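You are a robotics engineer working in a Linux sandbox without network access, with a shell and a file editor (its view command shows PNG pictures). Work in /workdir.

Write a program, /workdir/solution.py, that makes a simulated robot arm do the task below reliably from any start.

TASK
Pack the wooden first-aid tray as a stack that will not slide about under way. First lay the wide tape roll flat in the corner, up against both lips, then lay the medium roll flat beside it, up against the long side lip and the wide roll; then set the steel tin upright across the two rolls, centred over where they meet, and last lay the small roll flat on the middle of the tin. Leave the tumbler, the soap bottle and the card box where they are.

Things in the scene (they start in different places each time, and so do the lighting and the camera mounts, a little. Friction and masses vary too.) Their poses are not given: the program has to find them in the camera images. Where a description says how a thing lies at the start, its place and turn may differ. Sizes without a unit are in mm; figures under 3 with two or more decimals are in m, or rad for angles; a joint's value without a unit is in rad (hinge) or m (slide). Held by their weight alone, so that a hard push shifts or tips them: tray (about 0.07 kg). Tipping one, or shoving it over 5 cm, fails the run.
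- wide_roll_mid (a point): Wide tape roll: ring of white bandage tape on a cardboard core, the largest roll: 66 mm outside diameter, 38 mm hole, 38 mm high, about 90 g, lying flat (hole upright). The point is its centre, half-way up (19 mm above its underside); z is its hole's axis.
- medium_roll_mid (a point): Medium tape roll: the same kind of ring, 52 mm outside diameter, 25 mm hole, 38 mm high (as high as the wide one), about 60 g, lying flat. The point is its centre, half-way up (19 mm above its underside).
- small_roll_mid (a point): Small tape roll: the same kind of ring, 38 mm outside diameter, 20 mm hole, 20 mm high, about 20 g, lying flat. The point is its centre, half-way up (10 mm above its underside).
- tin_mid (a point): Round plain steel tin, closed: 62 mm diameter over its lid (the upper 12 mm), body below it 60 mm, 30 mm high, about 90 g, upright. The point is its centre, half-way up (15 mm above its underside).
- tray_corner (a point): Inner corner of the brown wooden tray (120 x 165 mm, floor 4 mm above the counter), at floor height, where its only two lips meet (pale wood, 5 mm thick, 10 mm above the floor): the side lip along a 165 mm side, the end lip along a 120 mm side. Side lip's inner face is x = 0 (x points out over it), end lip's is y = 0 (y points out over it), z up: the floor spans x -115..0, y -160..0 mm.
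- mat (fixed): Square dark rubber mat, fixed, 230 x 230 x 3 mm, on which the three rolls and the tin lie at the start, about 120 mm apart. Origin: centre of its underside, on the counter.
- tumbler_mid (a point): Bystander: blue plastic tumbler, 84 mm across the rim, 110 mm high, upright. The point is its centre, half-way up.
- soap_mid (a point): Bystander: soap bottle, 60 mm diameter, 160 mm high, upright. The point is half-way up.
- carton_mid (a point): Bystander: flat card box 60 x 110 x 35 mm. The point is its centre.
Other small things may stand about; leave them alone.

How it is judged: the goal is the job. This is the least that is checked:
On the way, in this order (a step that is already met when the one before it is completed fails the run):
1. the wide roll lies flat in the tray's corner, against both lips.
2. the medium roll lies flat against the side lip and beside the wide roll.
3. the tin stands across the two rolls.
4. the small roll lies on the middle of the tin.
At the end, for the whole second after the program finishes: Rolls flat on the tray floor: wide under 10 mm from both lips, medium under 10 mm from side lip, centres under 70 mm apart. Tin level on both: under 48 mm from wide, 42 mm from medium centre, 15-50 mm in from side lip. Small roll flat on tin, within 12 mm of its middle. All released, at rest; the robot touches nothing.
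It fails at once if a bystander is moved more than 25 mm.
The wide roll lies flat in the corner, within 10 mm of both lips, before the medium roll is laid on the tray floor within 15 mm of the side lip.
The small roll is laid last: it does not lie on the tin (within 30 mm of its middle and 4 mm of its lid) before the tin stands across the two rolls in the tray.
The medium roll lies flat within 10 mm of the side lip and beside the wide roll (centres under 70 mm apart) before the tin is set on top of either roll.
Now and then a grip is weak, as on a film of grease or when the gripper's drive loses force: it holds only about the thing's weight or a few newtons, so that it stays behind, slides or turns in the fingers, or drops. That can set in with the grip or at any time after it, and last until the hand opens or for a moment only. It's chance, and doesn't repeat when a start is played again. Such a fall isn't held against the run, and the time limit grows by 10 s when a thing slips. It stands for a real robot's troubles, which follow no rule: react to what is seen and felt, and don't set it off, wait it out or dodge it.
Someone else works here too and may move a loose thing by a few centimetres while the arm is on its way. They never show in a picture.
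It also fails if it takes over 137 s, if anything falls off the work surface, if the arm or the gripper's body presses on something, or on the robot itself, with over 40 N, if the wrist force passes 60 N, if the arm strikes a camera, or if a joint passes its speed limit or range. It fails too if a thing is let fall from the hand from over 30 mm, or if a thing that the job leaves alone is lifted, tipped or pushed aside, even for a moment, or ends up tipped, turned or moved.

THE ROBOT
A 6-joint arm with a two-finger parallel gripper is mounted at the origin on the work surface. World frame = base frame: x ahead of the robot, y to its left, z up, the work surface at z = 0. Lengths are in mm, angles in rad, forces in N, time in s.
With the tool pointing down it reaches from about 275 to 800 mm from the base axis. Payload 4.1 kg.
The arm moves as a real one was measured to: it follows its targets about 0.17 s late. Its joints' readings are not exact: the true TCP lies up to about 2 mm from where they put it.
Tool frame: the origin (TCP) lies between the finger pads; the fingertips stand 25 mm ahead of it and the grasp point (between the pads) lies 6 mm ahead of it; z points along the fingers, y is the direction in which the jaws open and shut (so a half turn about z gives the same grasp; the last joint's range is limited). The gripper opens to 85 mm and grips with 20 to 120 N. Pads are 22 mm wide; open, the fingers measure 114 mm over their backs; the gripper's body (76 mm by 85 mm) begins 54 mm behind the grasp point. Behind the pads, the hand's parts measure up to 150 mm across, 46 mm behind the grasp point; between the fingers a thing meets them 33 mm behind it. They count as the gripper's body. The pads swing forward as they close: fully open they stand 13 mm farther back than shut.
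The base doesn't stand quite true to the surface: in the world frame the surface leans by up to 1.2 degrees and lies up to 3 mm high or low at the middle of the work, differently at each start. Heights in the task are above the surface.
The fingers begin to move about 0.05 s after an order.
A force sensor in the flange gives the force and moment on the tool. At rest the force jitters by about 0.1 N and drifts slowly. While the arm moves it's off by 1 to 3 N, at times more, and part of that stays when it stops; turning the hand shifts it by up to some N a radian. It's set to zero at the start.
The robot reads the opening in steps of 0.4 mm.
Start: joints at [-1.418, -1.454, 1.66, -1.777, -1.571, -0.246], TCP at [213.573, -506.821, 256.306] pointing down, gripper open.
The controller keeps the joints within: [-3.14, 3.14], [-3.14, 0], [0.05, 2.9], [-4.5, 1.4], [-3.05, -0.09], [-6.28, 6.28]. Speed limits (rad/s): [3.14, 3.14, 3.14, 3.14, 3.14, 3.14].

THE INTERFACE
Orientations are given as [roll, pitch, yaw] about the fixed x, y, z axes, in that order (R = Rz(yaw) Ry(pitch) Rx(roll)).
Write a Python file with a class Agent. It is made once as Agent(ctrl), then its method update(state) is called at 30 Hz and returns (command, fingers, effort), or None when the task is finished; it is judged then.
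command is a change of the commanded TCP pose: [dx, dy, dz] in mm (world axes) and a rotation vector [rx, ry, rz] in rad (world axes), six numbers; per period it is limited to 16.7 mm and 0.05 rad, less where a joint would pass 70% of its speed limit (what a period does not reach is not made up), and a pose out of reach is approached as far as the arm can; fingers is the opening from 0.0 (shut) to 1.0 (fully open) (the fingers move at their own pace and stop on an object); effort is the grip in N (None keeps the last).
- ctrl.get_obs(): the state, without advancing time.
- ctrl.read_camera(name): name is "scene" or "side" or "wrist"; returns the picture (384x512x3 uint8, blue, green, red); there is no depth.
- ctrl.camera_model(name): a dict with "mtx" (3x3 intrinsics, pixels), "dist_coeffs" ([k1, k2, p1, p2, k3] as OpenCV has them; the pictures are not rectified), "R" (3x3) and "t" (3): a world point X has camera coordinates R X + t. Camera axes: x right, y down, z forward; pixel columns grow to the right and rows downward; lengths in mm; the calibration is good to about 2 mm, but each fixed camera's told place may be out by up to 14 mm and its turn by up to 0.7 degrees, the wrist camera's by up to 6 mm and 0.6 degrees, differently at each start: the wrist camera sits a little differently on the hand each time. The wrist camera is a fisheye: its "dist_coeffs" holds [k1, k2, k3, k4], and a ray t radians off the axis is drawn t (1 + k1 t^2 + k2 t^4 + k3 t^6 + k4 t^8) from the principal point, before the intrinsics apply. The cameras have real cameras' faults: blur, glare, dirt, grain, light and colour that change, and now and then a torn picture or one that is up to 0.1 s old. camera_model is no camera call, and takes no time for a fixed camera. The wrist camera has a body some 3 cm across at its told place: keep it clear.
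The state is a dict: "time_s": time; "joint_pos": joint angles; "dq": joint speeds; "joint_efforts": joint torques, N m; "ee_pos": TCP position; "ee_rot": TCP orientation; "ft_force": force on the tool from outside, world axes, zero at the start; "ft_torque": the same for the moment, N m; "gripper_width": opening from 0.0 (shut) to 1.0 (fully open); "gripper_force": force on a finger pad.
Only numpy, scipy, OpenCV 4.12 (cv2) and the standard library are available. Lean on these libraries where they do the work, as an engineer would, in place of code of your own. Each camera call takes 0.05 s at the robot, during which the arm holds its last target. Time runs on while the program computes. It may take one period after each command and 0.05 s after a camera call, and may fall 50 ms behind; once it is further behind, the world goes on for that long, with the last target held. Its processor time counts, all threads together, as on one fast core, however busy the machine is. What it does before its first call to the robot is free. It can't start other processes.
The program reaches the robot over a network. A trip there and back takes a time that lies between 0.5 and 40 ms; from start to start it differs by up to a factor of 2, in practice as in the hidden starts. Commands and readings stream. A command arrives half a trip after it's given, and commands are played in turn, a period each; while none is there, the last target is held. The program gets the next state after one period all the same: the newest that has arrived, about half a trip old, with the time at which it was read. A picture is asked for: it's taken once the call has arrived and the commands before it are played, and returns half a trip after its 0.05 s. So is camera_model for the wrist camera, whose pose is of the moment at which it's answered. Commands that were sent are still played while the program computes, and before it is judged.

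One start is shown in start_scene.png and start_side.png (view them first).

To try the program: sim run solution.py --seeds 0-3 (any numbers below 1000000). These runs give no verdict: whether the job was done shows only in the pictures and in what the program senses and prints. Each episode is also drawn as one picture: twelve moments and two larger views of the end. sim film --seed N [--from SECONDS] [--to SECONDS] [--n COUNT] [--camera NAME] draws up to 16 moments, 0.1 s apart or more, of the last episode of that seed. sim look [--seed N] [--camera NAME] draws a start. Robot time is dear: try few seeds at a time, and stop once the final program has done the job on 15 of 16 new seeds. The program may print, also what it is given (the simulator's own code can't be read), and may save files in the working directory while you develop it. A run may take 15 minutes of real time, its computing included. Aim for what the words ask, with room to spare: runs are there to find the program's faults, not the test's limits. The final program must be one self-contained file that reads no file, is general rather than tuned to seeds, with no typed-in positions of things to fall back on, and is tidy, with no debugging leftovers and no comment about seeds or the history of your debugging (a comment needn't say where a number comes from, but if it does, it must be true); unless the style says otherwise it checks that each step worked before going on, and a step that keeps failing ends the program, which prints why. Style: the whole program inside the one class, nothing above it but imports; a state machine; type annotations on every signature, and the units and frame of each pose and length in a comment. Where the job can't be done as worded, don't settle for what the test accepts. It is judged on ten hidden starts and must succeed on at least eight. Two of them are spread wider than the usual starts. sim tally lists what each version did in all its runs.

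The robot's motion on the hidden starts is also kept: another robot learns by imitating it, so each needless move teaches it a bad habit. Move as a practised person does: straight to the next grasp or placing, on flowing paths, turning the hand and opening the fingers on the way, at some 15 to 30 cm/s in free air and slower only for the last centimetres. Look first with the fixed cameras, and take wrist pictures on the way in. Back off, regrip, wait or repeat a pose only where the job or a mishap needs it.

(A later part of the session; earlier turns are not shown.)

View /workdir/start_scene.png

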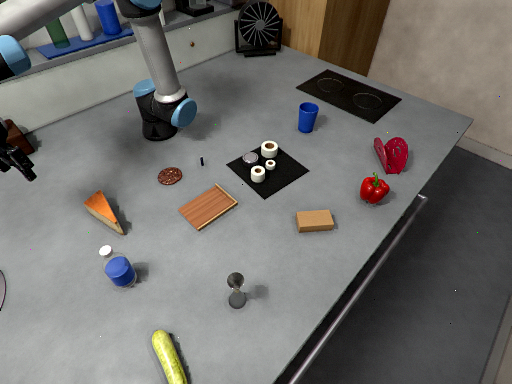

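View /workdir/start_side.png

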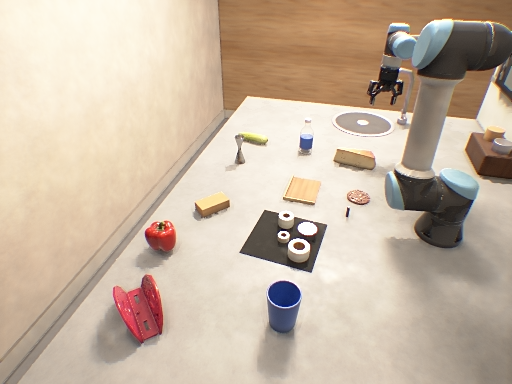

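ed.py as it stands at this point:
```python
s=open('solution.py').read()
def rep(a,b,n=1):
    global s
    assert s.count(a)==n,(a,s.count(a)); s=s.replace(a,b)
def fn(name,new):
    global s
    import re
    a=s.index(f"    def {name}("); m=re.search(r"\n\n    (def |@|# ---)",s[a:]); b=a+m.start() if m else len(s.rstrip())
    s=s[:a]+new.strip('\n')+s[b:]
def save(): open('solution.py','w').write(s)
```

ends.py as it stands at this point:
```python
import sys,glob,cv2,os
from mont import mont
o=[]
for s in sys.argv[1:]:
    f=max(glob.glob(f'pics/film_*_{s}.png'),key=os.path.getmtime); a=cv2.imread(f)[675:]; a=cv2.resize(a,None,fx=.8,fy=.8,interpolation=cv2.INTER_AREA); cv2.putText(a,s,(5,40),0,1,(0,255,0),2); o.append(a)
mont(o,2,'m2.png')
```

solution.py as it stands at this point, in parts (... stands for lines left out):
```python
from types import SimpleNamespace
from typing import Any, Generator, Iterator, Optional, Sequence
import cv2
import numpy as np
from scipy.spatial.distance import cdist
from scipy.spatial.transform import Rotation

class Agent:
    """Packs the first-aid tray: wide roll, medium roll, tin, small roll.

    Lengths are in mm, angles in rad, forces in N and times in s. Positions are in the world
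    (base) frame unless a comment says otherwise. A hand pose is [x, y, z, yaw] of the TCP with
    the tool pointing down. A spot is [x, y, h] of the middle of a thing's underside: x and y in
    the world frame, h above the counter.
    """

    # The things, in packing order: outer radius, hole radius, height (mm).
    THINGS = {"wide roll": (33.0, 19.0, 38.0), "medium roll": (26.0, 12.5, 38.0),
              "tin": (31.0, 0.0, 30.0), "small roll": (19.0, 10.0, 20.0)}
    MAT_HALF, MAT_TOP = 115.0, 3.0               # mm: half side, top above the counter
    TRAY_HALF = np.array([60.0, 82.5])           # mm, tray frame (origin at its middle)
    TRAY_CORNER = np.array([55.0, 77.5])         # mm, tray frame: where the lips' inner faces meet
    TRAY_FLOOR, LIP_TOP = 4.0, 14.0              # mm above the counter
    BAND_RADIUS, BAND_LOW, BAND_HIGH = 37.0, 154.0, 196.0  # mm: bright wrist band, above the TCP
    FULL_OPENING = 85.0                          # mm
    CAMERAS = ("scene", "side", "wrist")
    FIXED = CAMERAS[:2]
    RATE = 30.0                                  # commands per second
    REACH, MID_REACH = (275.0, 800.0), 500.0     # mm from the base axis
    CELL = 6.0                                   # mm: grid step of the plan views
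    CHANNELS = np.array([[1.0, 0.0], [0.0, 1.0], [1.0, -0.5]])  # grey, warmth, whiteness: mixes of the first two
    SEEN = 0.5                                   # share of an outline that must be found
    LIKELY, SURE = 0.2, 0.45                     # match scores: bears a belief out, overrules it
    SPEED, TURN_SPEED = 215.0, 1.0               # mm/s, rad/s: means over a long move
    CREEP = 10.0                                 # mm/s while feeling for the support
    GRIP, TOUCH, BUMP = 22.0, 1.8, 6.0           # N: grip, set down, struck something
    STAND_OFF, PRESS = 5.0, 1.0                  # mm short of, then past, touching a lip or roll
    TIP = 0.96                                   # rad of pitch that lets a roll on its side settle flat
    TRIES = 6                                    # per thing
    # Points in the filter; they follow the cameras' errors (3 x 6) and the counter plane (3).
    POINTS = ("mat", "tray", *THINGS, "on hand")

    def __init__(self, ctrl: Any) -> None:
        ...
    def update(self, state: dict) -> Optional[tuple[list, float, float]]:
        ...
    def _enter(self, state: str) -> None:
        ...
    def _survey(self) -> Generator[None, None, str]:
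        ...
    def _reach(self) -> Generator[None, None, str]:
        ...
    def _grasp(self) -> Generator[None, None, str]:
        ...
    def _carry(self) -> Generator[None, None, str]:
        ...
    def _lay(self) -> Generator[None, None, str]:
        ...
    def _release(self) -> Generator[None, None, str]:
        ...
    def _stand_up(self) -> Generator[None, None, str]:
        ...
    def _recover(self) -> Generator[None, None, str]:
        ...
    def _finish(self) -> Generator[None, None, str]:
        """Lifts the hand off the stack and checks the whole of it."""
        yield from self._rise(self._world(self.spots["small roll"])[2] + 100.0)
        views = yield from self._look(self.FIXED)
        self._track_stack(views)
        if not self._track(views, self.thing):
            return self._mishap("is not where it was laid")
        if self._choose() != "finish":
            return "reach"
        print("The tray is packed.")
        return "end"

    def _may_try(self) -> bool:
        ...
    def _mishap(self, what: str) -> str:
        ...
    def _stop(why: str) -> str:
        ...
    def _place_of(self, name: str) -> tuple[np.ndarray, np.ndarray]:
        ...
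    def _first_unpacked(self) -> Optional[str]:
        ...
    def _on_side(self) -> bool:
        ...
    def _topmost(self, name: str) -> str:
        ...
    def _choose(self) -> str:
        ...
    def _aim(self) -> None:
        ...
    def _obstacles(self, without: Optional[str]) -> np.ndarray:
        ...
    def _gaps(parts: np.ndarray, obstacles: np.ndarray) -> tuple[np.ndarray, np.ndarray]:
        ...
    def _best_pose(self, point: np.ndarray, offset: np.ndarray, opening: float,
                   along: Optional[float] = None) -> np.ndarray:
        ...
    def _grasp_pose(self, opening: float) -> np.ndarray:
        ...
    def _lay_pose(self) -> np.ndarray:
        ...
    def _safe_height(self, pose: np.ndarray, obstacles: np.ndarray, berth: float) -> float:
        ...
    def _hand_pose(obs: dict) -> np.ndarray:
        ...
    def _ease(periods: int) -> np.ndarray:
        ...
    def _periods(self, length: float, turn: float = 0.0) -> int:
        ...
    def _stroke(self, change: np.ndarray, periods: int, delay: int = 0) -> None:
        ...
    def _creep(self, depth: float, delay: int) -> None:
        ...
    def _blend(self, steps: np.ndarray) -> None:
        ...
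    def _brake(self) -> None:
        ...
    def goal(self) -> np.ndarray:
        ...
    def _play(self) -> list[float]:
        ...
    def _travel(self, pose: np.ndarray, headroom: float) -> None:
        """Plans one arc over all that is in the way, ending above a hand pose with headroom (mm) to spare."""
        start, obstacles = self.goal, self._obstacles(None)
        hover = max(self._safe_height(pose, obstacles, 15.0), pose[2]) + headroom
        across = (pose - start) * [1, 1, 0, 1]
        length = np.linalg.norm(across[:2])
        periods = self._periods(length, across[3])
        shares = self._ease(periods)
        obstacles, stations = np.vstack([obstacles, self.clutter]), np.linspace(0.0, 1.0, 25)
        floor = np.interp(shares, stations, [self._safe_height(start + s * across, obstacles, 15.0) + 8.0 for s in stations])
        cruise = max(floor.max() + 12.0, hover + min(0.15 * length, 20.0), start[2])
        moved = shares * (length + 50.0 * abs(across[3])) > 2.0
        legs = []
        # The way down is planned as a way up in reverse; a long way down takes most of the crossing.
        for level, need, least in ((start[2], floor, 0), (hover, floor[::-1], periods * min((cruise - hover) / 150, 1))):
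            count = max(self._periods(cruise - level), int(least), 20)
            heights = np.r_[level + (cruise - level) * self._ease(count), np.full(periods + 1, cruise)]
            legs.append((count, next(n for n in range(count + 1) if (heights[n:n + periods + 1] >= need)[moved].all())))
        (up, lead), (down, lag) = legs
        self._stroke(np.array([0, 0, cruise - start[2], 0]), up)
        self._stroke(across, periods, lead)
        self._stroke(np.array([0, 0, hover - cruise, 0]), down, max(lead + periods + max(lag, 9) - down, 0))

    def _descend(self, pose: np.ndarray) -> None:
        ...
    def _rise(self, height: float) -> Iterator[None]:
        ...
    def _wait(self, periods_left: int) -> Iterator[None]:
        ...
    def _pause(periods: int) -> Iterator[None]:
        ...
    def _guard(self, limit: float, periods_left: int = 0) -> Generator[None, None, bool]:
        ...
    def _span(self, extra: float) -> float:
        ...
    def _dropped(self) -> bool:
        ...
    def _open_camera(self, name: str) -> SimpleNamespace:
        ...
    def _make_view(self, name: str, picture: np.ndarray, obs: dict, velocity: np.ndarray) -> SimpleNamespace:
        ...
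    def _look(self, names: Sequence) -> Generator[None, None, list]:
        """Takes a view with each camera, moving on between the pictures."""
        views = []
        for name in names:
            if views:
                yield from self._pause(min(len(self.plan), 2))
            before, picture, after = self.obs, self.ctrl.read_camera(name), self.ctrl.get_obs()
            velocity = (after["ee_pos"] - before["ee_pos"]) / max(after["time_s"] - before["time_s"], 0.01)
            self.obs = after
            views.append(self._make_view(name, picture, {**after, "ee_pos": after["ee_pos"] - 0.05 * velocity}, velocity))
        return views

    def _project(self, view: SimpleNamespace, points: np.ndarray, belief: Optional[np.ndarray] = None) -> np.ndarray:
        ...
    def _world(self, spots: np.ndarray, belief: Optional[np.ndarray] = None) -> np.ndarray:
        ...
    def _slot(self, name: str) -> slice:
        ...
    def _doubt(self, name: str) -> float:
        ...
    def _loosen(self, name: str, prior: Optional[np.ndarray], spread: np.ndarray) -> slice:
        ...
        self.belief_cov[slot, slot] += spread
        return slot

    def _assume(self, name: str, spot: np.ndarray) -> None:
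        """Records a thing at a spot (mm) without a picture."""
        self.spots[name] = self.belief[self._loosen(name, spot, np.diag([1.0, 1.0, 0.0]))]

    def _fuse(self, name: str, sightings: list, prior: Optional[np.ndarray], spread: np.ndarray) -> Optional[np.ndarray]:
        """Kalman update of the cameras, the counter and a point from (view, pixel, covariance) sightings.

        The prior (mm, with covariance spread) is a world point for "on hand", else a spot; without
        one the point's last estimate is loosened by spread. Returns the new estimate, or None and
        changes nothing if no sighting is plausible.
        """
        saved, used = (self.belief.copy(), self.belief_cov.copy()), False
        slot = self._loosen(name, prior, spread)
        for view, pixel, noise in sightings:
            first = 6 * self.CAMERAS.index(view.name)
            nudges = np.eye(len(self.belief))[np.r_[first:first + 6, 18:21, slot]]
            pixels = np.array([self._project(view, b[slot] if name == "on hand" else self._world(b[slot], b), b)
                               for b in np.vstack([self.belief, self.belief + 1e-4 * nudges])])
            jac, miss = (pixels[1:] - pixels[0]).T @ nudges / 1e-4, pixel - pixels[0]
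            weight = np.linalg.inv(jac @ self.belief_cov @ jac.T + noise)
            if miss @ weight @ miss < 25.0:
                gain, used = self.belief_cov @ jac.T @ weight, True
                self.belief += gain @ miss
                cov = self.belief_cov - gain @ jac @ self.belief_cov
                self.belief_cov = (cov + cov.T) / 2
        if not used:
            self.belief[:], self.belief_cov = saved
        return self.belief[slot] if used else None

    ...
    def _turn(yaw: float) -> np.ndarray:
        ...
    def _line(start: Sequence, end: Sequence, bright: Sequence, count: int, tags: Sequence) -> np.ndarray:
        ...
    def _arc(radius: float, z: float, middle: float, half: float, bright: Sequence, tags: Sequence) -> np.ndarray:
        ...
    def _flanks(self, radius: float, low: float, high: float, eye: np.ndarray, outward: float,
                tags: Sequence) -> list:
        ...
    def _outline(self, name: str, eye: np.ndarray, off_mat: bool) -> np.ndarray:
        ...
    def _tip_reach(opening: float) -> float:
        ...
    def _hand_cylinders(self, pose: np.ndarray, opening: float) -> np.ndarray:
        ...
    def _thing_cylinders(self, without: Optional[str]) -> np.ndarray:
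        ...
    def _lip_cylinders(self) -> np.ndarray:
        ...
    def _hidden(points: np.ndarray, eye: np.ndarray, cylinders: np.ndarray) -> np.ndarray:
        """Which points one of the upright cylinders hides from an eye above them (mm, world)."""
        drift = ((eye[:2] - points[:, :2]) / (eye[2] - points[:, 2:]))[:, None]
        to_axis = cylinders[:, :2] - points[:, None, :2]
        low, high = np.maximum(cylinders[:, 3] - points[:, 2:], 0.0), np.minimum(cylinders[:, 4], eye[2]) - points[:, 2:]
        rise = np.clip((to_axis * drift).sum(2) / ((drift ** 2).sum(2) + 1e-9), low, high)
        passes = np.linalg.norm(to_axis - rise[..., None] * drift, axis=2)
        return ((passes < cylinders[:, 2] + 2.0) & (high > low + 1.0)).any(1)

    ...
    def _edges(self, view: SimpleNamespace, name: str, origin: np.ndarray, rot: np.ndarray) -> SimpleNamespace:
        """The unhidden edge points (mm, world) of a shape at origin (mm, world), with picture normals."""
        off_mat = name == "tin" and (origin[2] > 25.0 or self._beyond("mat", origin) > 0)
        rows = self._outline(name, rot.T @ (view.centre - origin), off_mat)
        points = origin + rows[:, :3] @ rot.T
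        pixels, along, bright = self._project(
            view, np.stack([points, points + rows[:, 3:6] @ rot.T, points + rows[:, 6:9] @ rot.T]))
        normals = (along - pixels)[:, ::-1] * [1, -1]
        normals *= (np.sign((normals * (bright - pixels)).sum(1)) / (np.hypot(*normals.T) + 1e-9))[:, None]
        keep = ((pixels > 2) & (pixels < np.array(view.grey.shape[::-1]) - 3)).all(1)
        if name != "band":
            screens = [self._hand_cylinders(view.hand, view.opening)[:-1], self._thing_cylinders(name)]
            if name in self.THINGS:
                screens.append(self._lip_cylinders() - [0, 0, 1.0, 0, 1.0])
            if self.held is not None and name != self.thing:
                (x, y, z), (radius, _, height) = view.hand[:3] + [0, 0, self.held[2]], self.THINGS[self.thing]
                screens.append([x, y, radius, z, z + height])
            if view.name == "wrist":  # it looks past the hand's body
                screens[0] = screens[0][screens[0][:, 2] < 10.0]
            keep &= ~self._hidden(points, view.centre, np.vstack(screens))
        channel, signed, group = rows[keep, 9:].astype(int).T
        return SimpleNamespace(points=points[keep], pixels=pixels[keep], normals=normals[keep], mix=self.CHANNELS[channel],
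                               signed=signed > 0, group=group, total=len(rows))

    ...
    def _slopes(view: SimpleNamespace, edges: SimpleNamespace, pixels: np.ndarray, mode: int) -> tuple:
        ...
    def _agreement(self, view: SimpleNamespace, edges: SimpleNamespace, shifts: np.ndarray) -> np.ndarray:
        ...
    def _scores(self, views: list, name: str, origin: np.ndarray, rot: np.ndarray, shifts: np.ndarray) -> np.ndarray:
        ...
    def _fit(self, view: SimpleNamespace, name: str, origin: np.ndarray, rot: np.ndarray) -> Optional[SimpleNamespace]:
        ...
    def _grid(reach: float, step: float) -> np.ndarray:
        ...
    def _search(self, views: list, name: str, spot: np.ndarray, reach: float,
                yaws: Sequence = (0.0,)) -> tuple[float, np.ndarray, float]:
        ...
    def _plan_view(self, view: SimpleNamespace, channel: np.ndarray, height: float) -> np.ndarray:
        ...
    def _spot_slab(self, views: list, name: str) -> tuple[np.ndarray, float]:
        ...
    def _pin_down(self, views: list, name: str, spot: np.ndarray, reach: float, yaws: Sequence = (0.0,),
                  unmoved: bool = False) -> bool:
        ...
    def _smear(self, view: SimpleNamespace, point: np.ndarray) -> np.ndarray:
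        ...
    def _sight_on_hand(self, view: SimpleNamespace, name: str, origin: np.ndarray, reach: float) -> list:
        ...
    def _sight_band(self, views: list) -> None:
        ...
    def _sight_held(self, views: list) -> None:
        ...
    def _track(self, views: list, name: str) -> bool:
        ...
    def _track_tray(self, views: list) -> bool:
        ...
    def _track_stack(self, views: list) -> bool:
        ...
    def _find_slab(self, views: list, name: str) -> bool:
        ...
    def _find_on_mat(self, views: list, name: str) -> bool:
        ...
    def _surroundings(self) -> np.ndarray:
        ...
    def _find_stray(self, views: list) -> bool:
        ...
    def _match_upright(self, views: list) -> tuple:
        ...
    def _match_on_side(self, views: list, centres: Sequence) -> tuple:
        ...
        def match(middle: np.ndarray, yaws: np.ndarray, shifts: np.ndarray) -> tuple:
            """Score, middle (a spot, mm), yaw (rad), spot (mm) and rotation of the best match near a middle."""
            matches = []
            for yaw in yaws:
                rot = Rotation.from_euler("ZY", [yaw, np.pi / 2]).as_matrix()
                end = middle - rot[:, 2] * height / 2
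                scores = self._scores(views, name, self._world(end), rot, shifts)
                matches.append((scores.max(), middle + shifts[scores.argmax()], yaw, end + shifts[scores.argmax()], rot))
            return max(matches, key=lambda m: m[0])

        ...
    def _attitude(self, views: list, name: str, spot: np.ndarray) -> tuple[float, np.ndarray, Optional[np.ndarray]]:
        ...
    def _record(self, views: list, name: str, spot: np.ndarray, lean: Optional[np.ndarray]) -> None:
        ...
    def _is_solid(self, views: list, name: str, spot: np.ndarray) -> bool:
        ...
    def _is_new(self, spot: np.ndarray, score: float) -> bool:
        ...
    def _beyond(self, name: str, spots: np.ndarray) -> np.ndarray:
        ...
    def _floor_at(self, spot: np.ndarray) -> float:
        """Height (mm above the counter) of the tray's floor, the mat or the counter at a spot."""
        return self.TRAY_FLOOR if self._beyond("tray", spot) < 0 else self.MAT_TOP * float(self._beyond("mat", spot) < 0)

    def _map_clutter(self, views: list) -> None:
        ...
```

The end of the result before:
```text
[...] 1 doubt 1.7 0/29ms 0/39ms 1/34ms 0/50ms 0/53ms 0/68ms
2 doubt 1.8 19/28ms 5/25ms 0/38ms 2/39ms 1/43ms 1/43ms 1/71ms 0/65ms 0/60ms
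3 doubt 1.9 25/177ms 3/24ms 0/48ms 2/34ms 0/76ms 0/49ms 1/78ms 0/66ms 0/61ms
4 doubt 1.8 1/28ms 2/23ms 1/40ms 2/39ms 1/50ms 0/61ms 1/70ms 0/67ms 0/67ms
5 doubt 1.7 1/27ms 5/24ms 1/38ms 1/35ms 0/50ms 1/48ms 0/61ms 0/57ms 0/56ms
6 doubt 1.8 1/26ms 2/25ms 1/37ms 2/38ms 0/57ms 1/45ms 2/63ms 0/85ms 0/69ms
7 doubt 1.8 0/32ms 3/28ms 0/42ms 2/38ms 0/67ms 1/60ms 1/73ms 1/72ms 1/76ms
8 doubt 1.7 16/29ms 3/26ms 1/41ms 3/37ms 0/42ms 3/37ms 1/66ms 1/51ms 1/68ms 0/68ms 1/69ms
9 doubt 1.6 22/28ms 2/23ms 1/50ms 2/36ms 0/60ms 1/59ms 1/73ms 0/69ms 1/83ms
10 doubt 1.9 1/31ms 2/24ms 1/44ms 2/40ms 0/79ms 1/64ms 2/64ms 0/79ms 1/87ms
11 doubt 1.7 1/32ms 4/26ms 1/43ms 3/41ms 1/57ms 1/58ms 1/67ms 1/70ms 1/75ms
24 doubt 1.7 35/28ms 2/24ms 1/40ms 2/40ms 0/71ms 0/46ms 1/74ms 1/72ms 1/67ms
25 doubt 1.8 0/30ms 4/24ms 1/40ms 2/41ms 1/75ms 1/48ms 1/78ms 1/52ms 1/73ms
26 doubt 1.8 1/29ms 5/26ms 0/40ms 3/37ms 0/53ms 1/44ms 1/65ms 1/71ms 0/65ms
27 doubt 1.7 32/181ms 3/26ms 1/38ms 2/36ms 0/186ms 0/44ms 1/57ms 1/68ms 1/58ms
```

```bash
cd /workdir; python3 - <<'E'
from ed import *
rep("STAND_OFF, PRESS = 5.0","STAND_OFF, PRESS = 6.0")
rep("""        floor = np.interp(shares, stations, [self._safe_height(start + s * across, obstacles, 15.0) + 8.0 for s in stations])
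""","""        safe = [self._safe_height(start + share * across, obstacles, 15.0) for share in stations]
        floor = np.interp(shares, stations, safe) + 8.0  # lowest TCP height (mm) in each period of the crossing
""")
rep("""        for level, need, least in ((start[2], floor, 0), (hover, floor[::-1], periods * min((cruise - hover) / 150, 1))):
            count = max(self._periods(cruise - level), int(least), 20)
""","""        glide = int(periods * min((cruise - hover) / 150, 1))
        for level, need, least in ((start[2], floor, 0), (hover, floor[::-1], glide)):
            count = max(self._periods(cruise - level), least, 20)
""")
rep("""            legs.append((count, next(n for n in range(count + 1) if (heights[n:n + periods + 1] >= need)[moved].all())))
""","""            head_start = next(n for n in range(count + 1) if (heights[n:n + periods + 1] >= need)[moved].all())
            legs.append((count, head_start))
""")
rep("""            self.obs = after
            views.append(self._make_view(name, picture, {**after, "ee_pos": after["ee_pos"] - 0.05 * velocity}, velocity))
""","""            self.obs, at_exposure = after, {**after, "ee_pos": after["ee_pos"] - 0.05 * velocity}
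            views.append(self._make_view(name, picture, at_exposure, velocity))
""")
rep("sightings: list, prior: Optional[np.ndarray], spread","sightings: list, prior: Optional[np.ndarray],\n              spread")
rep("low, high = np.maximum(cylinders[:, 3] - points[:, 2:], 0.0), np.minimum","low = np.maximum(cylinders[:, 3] - points[:, 2:], 0.0)\n        high = np.minimum")
rep(""" mix=self.CHANNELS[channel],
                               signed""","""
                               mix=self.CHANNELS[channel], signed""")
rep("""                matches.append((scores.max(), middle + shifts[scores.argmax()], yaw, end + shifts[scores.argmax()], rot))""","""                shift = shifts[scores.argmax()]
                matches.append((scores.max(), middle + shift, yaw, end + shift, rot))""")
rep("""        return self.TRAY_FLOOR if self._beyond("tray", spot) < 0 else self.MAT_TOP * float(self._beyond("mat", spot) < 0)""","""        if self._beyond("tray", spot) < 0:
            return self.TRAY_FLOOR
        return self.MAT_TOP if self._beyond("mat", spot) < 0 else 0.0""")
rep("""        print("The tray is packed.")""","""        worst = max(np.linalg.norm(self.spots[name] - self._place_of(name)[0]) for name in self.THINGS)
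        print(f"The tray is packed; everything is seen within {worst:.1f} mm of its place.")""")
rep("""    the world frame, h above the counter.
""","""    the world frame, h above the counter.

    Things are found by matching their outlines to picture edges. A Kalman filter corrects the
    cameras' told mounts from those matches and from the bright band on the arm's wrist, so the
    fixed cameras suffice when the wrist picture is too dark. Moves are smooth strokes that
    overlap, so that a correction blends into the motion under way.

    States: survey, then reach > grasp > carry > lay > release for each thing, then finish.
    A mishap leads to recover, and a roll found on its side to stand up.
""")
save()
E
awk 'length>120{print FNR}' solution.py; python3 -m pyflakes solution.py; sed -n '/def _search/,/def _find_slab/p' solution.py; sim run solution.py --seeds 1000 | sed 's/(forces smoothed.*limit)//' | tee o.txt; grep -q packed o.txt && sim run solution.py --seeds 1001-1007 | sed 's/(forces smoothed.*limit)//' | grep -v -e printed -e drawn; python3 ends.py $(seq 1000 1007)
```

View /workdir/m2.png

```text
    def _search(self, views: list, name: str, spot: np.ndarray, reach: float,
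                yaws: Sequence = (0.0,)) -> tuple[float, np.ndarray, float]:
        """Score, spot (mm) and yaw (rad) of a shape's best match in the views within reach (mm) of a spot."""
        shifts = self._grid(reach, 2.5 if name in self.THINGS else 3.0)
        scores = np.array([self._scores(views, name, self._world(spot), self.leans.get(name, self._turn(yaw)), shifts)
                           for yaw in yaws])
        if name in self.THINGS:
            level = self._world(spot)[2] + 10.0
            for x, y, radius, bottom, top in self._thing_cylinders(name):
                if bottom < level < top:
                    scores[:, np.hypot(*(spot + shifts - [x, y, 0]).T[:2]) < radius] = 0.0
        turn, shift = np.unravel_index(scores.argmax(), scores.shape)
        return float(scores[turn, shift]), spot + shifts[shift], yaws[turn]

    # ------------------------------------------------------------------ finding things

    def _plan_view(self, view: SimpleNamespace, channel: np.ndarray, height: float) -> np.ndarray:
        """A channel of a view resampled on the work area's grid, at a height (mm) above the counter."""
        pixels = self._project(view, self._world(self.area + [0, 0, height])).astype(np.float32)
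        return cv2.remap(channel, pixels, None, cv2.INTER_LINEAR, borderMode=cv2.BORDER_REPLICATE)

    def _spot_slab(self, views: list, name: str) -> tuple[np.ndarray, float]:
        """Rough spot (mm) and yaw (rad) of the dark mat or the warm-coloured tray, anywhere in reach."""
        if name == "mat":
            half, period = np.full(2, self.MAT_HALF), np.pi / 2
            plan = sum(-np.log(np.clip(self._plan_view(v, v.grey, 0.0), 0.2, 1.0)) for v in views)
        else:
            half, period = self.TRAY_HALF, np.pi
            plan = sum(np.clip(self._plan_view(v, v.warmth, self.TRAY_FLOOR), 0.0, 0.3) for v in views)
        ticks = self.CELL * np.arange(-32, 33)
        cells = np.stack(np.meshgrid(ticks, ticks, indexing="ij"), -1)
        distance = np.linalg.norm(self.area, axis=2)
        in_reach = ((distance > self.REACH[0]) & (distance < self.REACH[1])).astype(np.uint8)
        matches = []
        for yaw in np.arange(0.0, period - 0.01, np.pi / 24):
            beyond = (np.abs(cells @ self._turn(yaw)[:2, :2]) - half).max(2)
            inner, outer = (beyond < 0) & (beyond > -30), (beyond > 0) & (beyond < 25)
            response = cv2.filter2D(plan, -1, inner / inner.sum() - outer / outer.sum())
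            _, peak, _, (col, row) = cv2.minMaxLoc(response, in_reach)
            matches.append((peak, row, col, yaw))
        _, row, col, yaw = max(matches)
        return self.area[row, col], yaw

    def _pin_down(self, views: list, name: str, spot: np.ndarray, reach: float, yaws: Sequence = (0.0,),
                  unmoved: bool = False) -> bool:
        """Fits a shape in each view within reach (mm) of a spot and records where it lies, if it is there."""
        fits = []
        for view in views:
            _, start, yaw = self._search([view], name, spot, reach + 8.0 * (view.name == "wrist"), yaws)
            fit = self._fit(view, name, self._world(start), self._turn(yaw))
            if fit and fit.share > self.SEEN:
                fits.append((view, fit, yaw + fit.yaw))
        fits.sort(key=lambda f: (f[0].name == "wrist", -f[1].share))
        sightings = [(v, f.pixel, f.cov + (v.name == "wrist") * self._smear(v, self._world(spot))) for v, f, _ in fits]
        prior, spread = (None, [1.0, 1.0, 0.0]) if unmoved else (spot, [30.0, 30.0, 0.0])
        found = self._fuse(name, sightings, prior, np.diag(spread) ** 2)
        if found is None:
            return False
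        self.spots[name] = found
        self.yaws[name] = float(np.average([yaw for _, _, yaw in fits], weights=[f.share ** 2 for _, f, _ in fits]))
        return True

    def _smear(self, view: SimpleNamespace, point: np.ndarray) -> np.ndarray:
        """Pixel covariance at a point (mm, world) from the hand's motion and the picture's unsure age."""
        blur = self._project(view, point + 0.05 * view.velocity) - self._project(view, point)
        return np.outer(blur, blur) + (view.name == "wrist") * 0.4 ** 2 * np.eye(2)

    def _sight_on_hand(self, view: SimpleNamespace, name: str, origin: np.ndarray, reach: float) -> list:
        """The sighting, if any, of a shape that moves with the hand, within reach (mm) of origin (mm, world)."""
        shifts = self._grid(reach, 2.0) @ view.R
        start = origin + shifts[self._scores([view], name, origin, np.eye(3), shifts).argmax()]
        fit = self._fit(view, name, start, np.eye(3))
        return [(view, fit.pixel, fit.cov + self._smear(view, origin))] if fit and fit.share > self.SEEN else []

    def _sight_band(self, views: list) -> None:
        """Ties the fixed cameras to the arm by where they see the wrist's bright band."""
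        for view in views[-2:]:
            origin = view.hand[:3] + [0, 0, (self.BAND_LOW + self.BAND_HIGH) / 2]
            self._fuse("on hand", self._sight_on_hand(view, "band", origin, 24.0), origin, 0.5 ** 2 * np.eye(3))

    def _sight_held(self, views: list) -> None:
        """Measures where the thing sits in the hand, for it may have slid along the pads."""
        rot = self._turn(views[-1].hand[3])
        slides = self._grid(20.0, 2.0)[:, [0, 2, 1]] * [0.5, 0, 1] @ rot.T
        scores = np.mean([self._scores([v], self.thing, v.hand[:3] + rot @ self.held, rot, slides) for v in views], 0)
        if scores.max() > max(scores[np.linalg.norm(slides, axis=1) < 3.0].max() + 0.1, 0.3):
            self.held = self.held + rot.T @ slides[scores.argmax()]
        origins = [view.hand[:3] + rot @ self.held for view in views]
        sightings = [(view, pixel + self._project(view, origins[-1]) - self._project(view, origin), cov)
                     for view, origin in zip(views, origins)
                     for _, pixel, cov in self._sight_on_hand(view, self.thing, origin, 2.0)]
        found = self._fuse("on hand", sightings, origins[-1], rot @ np.diag([1.2, 0.3, 1.0]) ** 2 @ rot.T)
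        if found is not None:
            self.held = rot.T @ (found - views[-1].hand[:3])

    def _track(self, views: list, name: str) -> bool:
        """Finds a thing again, where it was or a few centimetres off; only a clear match moves it."""
        spot, fixed = self.spots[name].copy(), views[-2:]
        score, near, _ = self._search(fixed, name, spot, 8.0)
        if score < self.SURE + 0.1:
            far_score, far, _ = self._search(fixed, name, self._search(fixed, name, spot, 60.0)[1], 5.0)
            if far_score > max(score + 0.1, self.SURE) and (spot[2] < 20.0 or self._is_solid(fixed, name, far)):
                score, near = far_score, far
        if score > self.SURE and name in self.leans:
            self._assume(name, near)
        elif score > self.SURE and self._search(fixed, name, spot, 2.6)[0] > score - 0.12:
            self._pin_down(views, name, spot, 2.6, unmoved=True)
        elif score > self.SURE:
            self._pin_down(views, name, near, 5.0)
        return score > self.LIKELY

    def _track_tray(self, views: list) -> bool:
        """Finds the tray again; it may have been shifted and turned a little."""
        spot = self.spots["tray"].copy()
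        score, near, yaw = self._search(views, "tray", spot, 42.0, [self.yaws["tray"]])
        if score < self.SURE + 0.1:
            score, near, yaw = self._search(views, "tray", spot, 60.0, yaw + np.linspace(-0.35, 0.35, 11))
        score, near, yaw = self._search(views, "tray", near, 6.0, yaw + np.linspace(-0.06, 0.06, 5))
        return score > self.SURE - 0.05 and self._pin_down(views, "tray", near, 5.0, [yaw])

    def _track_stack(self, views: list) -> bool:
        """Finds again the tray and what was packed before the present thing; False if the tray is not seen."""
        was, was_yaw = self.spots["tray"] * [1, 1, 0], self.yaws["tray"]
        if not self._track_tray(views):
            return False
        now, turn = self.spots["tray"] * [1, 1, 0], self._turn(self.yaws["tray"] - was_yaw)
        packed = self.POINTS[2:self.POINTS.index(self.thing)]
        for name in packed:
            if np.linalg.norm(now - was) > 4.0 and self._beyond("tray", self.spots[name] + now - was) < 0:
                self._assume(name, now + turn @ (self.spots[name] - was))
        for name in packed:
            self._track(views, name)
        return True

    def _find_slab(self, views: list, name: str) -> bool:
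seed 1000: ran (33.67 s, 0.87 s of it while the program computed)
  peaks : {'wrist_N': 13.42, 'joint_speed': 0.17}; upsets: ['tray was moved 30 mm at 5.4 s']
  printed:
    The tray is packed; everything is seen within 2.2 mm of its place.
seed 1000 drawn, picture: /workdir/pics/film_71_1000.png
1 run
seed 1001: ran (37.25 s, 0.87 s of it while the program computed)
  peaks : {'wrist_N': 12.9, 'joint_speed': 0.25}; upsets: ['tray was moved 31 mm at 8.3 s']
    The tray is packed; everything is seen within 1.6 mm of its place.
seed 1002: ran (36.81 s, 0.81 s of it while the program computed)
  peaks : {'wrist_N': 19.09, 'joint_speed': 0.21}
    The tray is packed; everything is seen within 1.9 mm of its place.
seed 1003: ran (30.84 s, 0.74 s of it while the program computed)
  peaks : {'wrist_N': 15.77, 'joint_speed': 0.2}; upsets: ['tray was moved 34 mm at 2.2 s']
    The tray is packed; everything is seen within 2.5 mm of its place.
seed 1004: ran (40.35 s, 0.84 s of it while the program computed)
  peaks : {'wrist_N': 13.91, 'joint_speed': 0.22}; upsets: ['tray was moved 32 mm at 2.4 s']
    The tray is packed; everything is seen within 2.6 mm of its place.
seed 1005: ran (35.08 s, 0.75 s of it while the program computed)
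  peaks : {'wrist_N': 10.68, 'joint_speed': 0.23}
    The tray is packed; everything is seen within 1.4 mm of its place.
seed 1006: ran (36.31 s, 0.73 s of it while the program computed)
  peaks : {'wrist_N': 20.09, 'joint_speed': 0.19}; upsets: ['tray was moved 27 mm at 5.4 s']
    The tray is packed; everything is seen within 1.5 mm of its place.
seed 1007: ran (33.66 s, 0.73 s of it while the program computed)
  peaks : {'wrist_N': 16.77, 'joint_speed': 0.2}; upsets: ['tray was moved 19 mm at 3.2 s']
    The tray is packed; everything is seen within 2.3 mm of its place.
7 run
```

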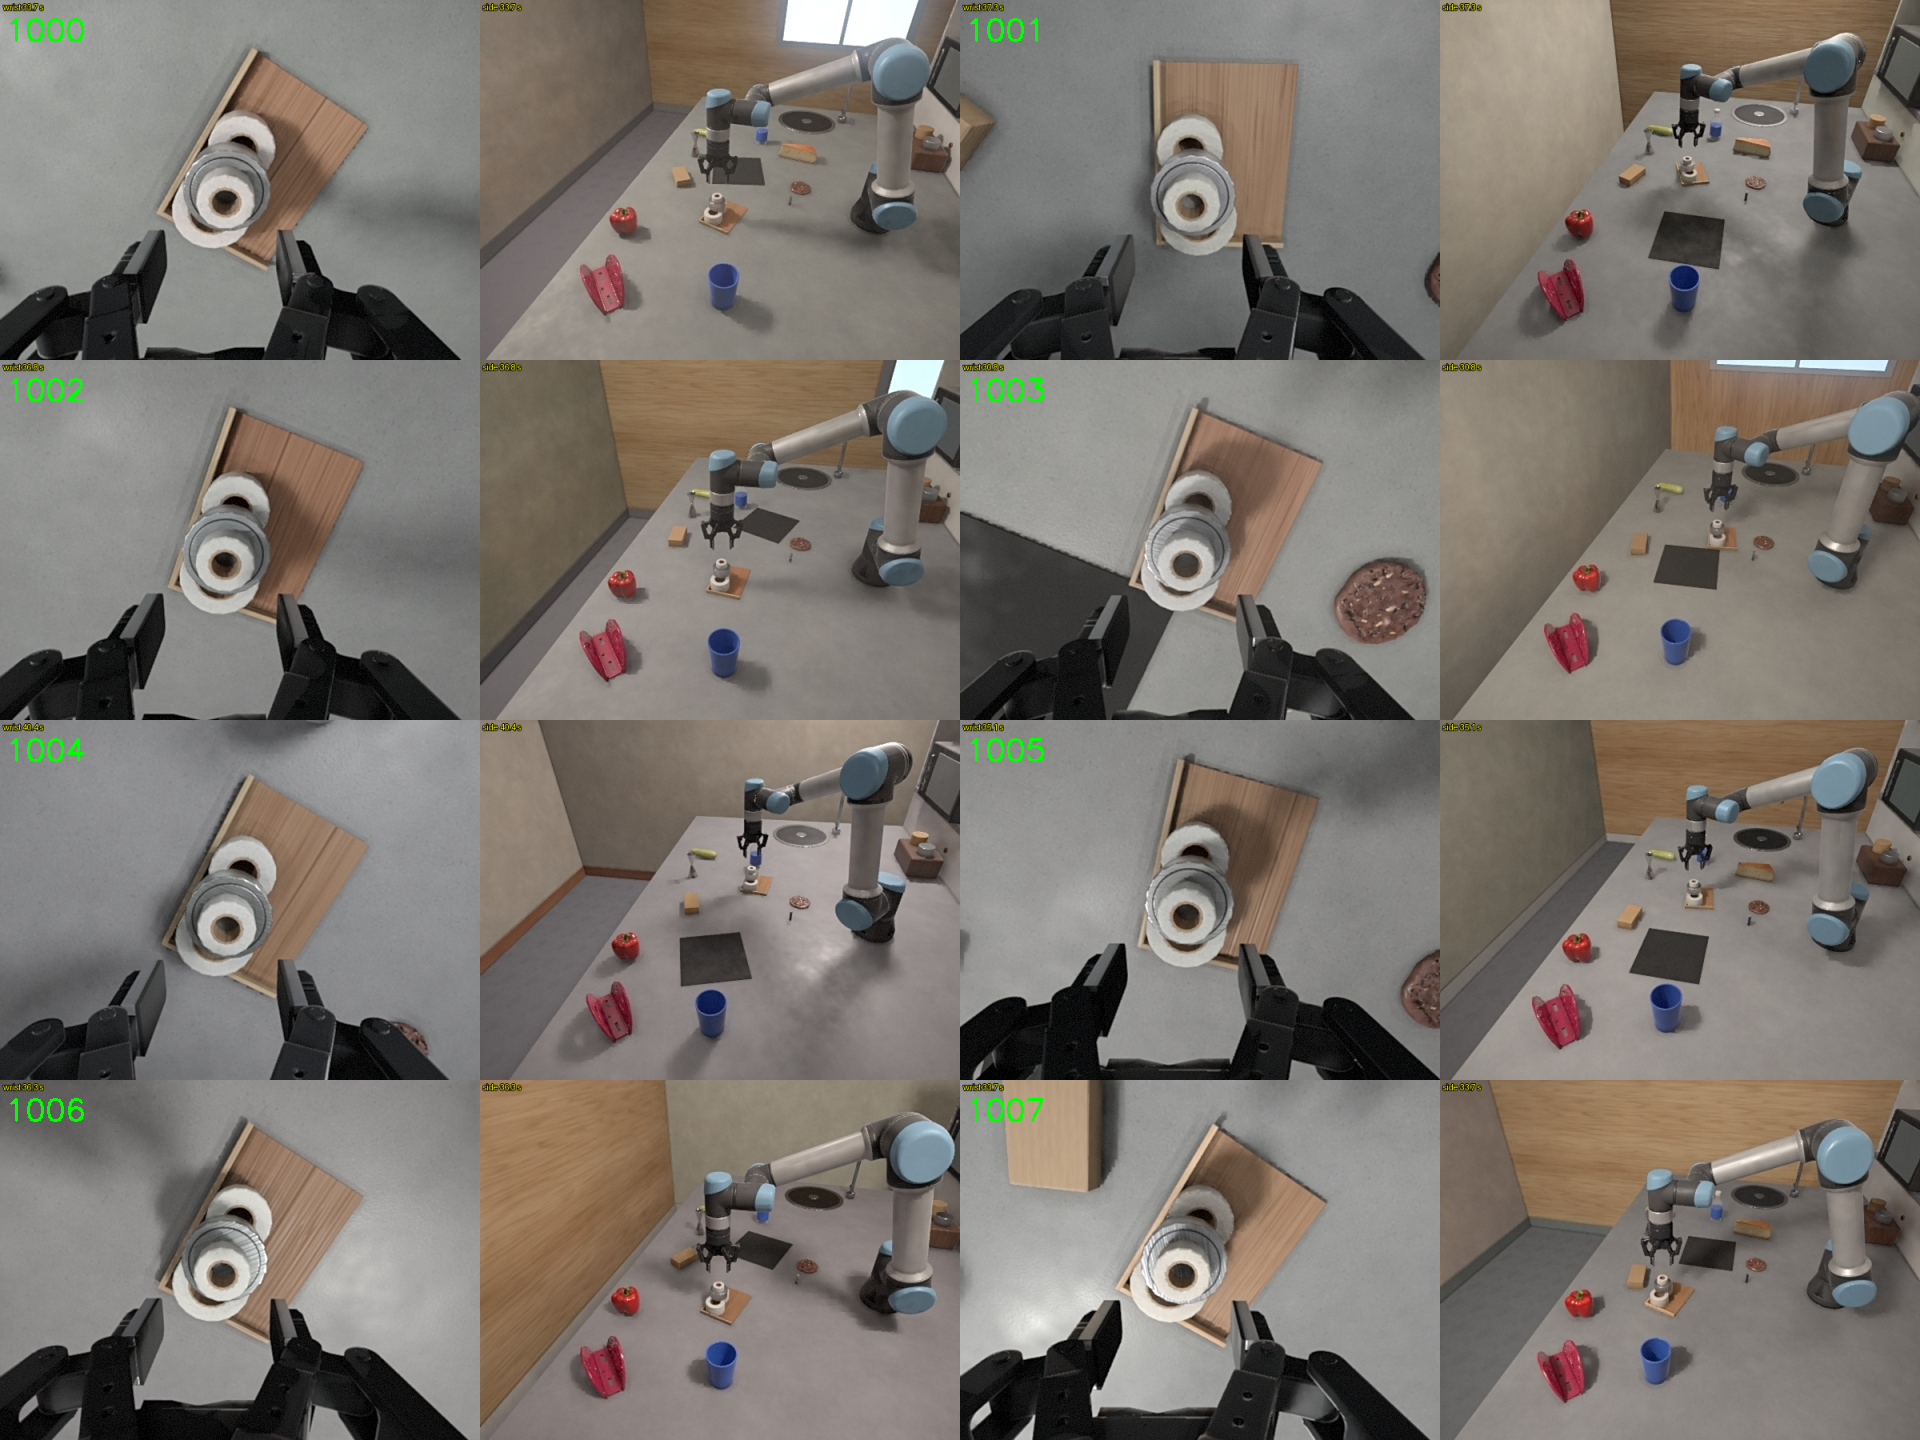

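```bash
cd /workdir; sim run solution.py --seeds 1008-1015 | sed 's/(forces smoothed.*limit)//' | grep -v -e printed -e drawn; python3 ends.py $(seq 1008 1015)
```

View /workdir/m2.png

```text
seed 1008: ran (40.97 s, 1.12 s of it while the program computed)
  peaks : {'wrist_N': 10.03, 'joint_speed': 0.17}; upsets: ['tray was moved 19 mm at 6.5 s']
    The tin slipped from the fingers.
    Picking up the tin again.
    The tray is packed; everything is seen within 1.9 mm of its place.
seed 1009: ran (40.53 s, 0.72 s of it while the program computed)
  peaks : {'wrist_N': 11.3, 'joint_speed': 0.23}; upsets: ['tray was moved 32 mm at 2.6 s']
    The tray is packed; everything is seen within 4.1 mm of its place.
seed 1010: ran (37.03 s, 0.82 s of it while the program computed)
  peaks : {'wrist_N': 11.57, 'joint_speed': 0.17}
    The tray is packed; everything is seen within 2.5 mm of its place.
seed 1011: ran (38.85 s, 1.39 s of it while the program computed)
  peaks : {'wrist_N': 12.76, 'joint_speed': 0.21}; upsets: ['tray was moved 32 mm at 5.8 s']
    The wide roll slipped from the fingers.
    Picking up the wide roll again.
    The medium roll slipped from the fingers.
    Picking up the medium roll again.
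    The tray is packed; everything is seen within 1.4 mm of its place.
seed 1012: ran (36.38 s, 0.79 s of it while the program computed)
  peaks : {'wrist_N': 17.61, 'joint_speed': 0.19}
    The tray is packed; everything is seen within 1.4 mm of its place.
seed 1013: ran (34.9 s, 0.78 s of it while the program computed)
  peaks : {'wrist_N': 14.83, 'joint_speed': 0.23}; upsets: ['tray was moved 30 mm at 2.7 s']
    The tray is packed; everything is seen within 1.6 mm of its place.
seed 1014: ran (34.77 s, 0.76 s of it while the program computed)
  peaks : {'wrist_N': 13.43, 'joint_speed': 0.2}
    The tray is packed; everything is seen within 2.7 mm of its place.
seed 1015: ran (35.8 s, 1.17 s of it while the program computed)
  peaks : {'wrist_N': 20.39, 'joint_speed': 0.21}; upsets: ['tray was moved 29 mm at 3.3 s']
    The medium roll slipped from the fingers.
    Picking up the medium roll again.
    The tray is packed; everything is seen within 1.8 mm of its place.
8 run
```

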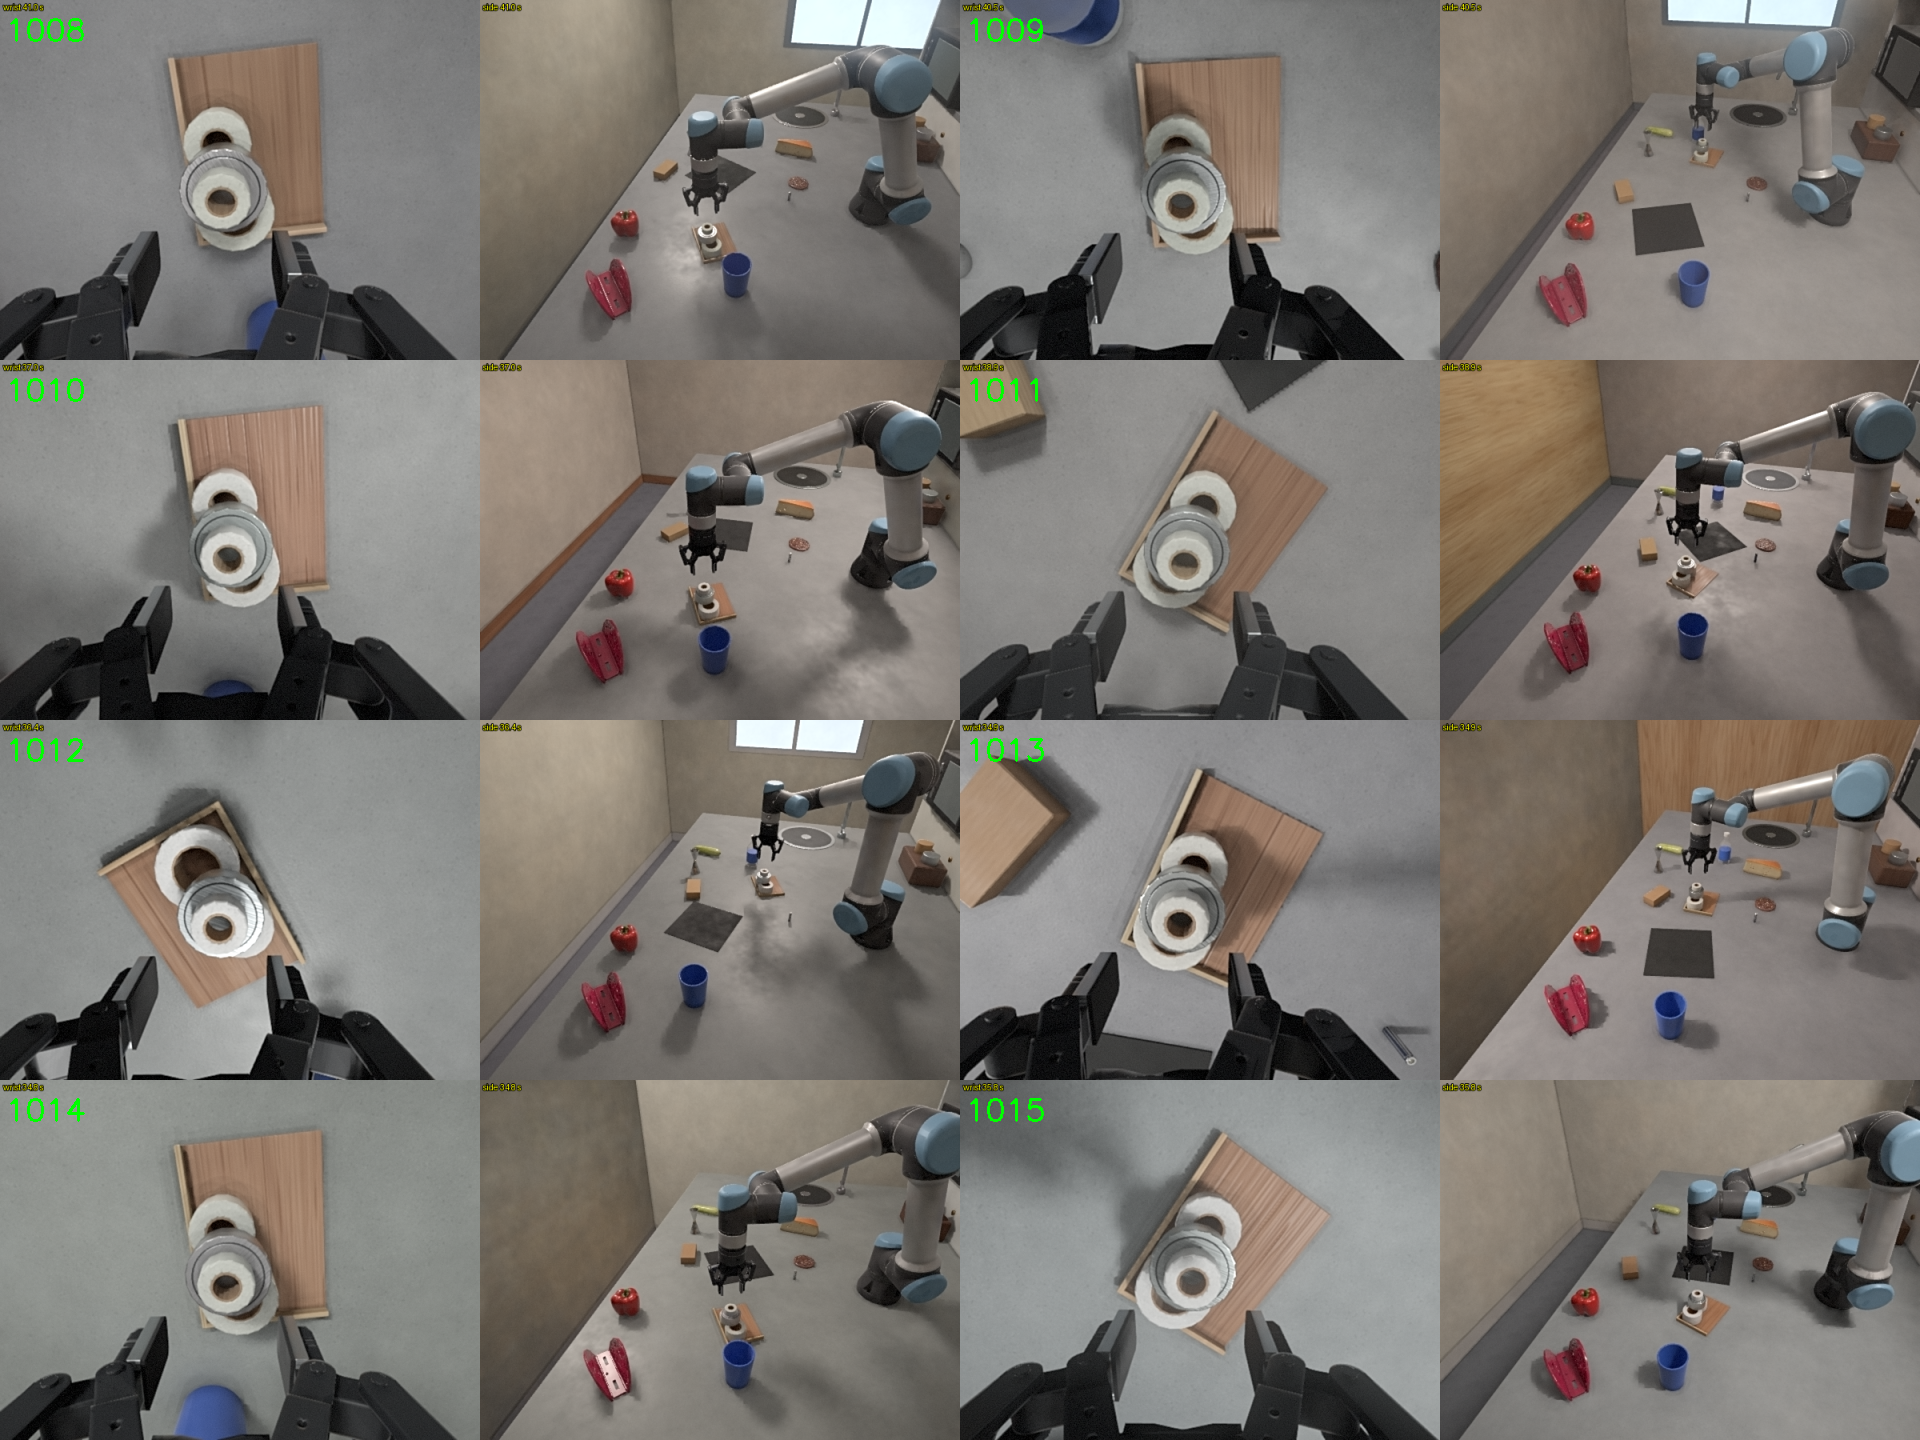

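```bash
cd /workdir; sim tally | tail -8; python3 - <<'E'
import ast
t=ast.parse(open('solution.py').read()); print([type(n).__name__ for n in t.body])
print([f.name for f in ast.walk(t) if isinstance(f,ast.FunctionDef) and (f.returns is None or any(a.annotation is None and a.arg!='self' for a in f.args.args))])
E
grep -nE "seed|open\(|pickle|debug" solution.py
```

```text
version 7, dev.py: 8 runs, on seeds 4-11; peak wrist force 19 N, highest fall 0 mm, largest shift of a thing to be left alone 0 mm
version 8, dev.py: 6 runs, on seeds 12-17; peak wrist force 1 N, highest fall 0 mm, largest shift of a thing to be left alone 0 mm
version 9, dev.py: 6 runs, on seeds 12-17; peak wrist force 62 N, highest fall 56 mm, largest shift of a thing to be left alone 6 mm
version 10, dev.py: 5 runs, on seeds 13,18-21; peak wrist force 53 N, highest fall 55 mm, largest shift of a thing to be left alone 0 mm
version 11, dev.py: 2 runs, on seeds 22-23; peak wrist force 16 N, highest fall 2 mm, largest shift of a thing to be left alone 0 mm
version 12, dev.py: 2 runs, on seeds 22-23; peak wrist force 15 N, highest fall 2 mm, largest shift of a thing to be left alone 0 mm
version 13, dev.py: 4 runs, on seeds 24-27; peak wrist force 16 N, highest fall 0 mm, largest shift of a thing to be left alone 0 mm
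version 14, solution.py as it stands: 16 runs, on seeds 1000-1015; peak wrist force 20 N, highest fall 1 mm, largest shift of a thing to be left alone 0 mm
['ImportFrom', 'ImportFrom', 'Import', 'Import', 'ImportFrom', 'ImportFrom', 'ClassDef']
[]
```

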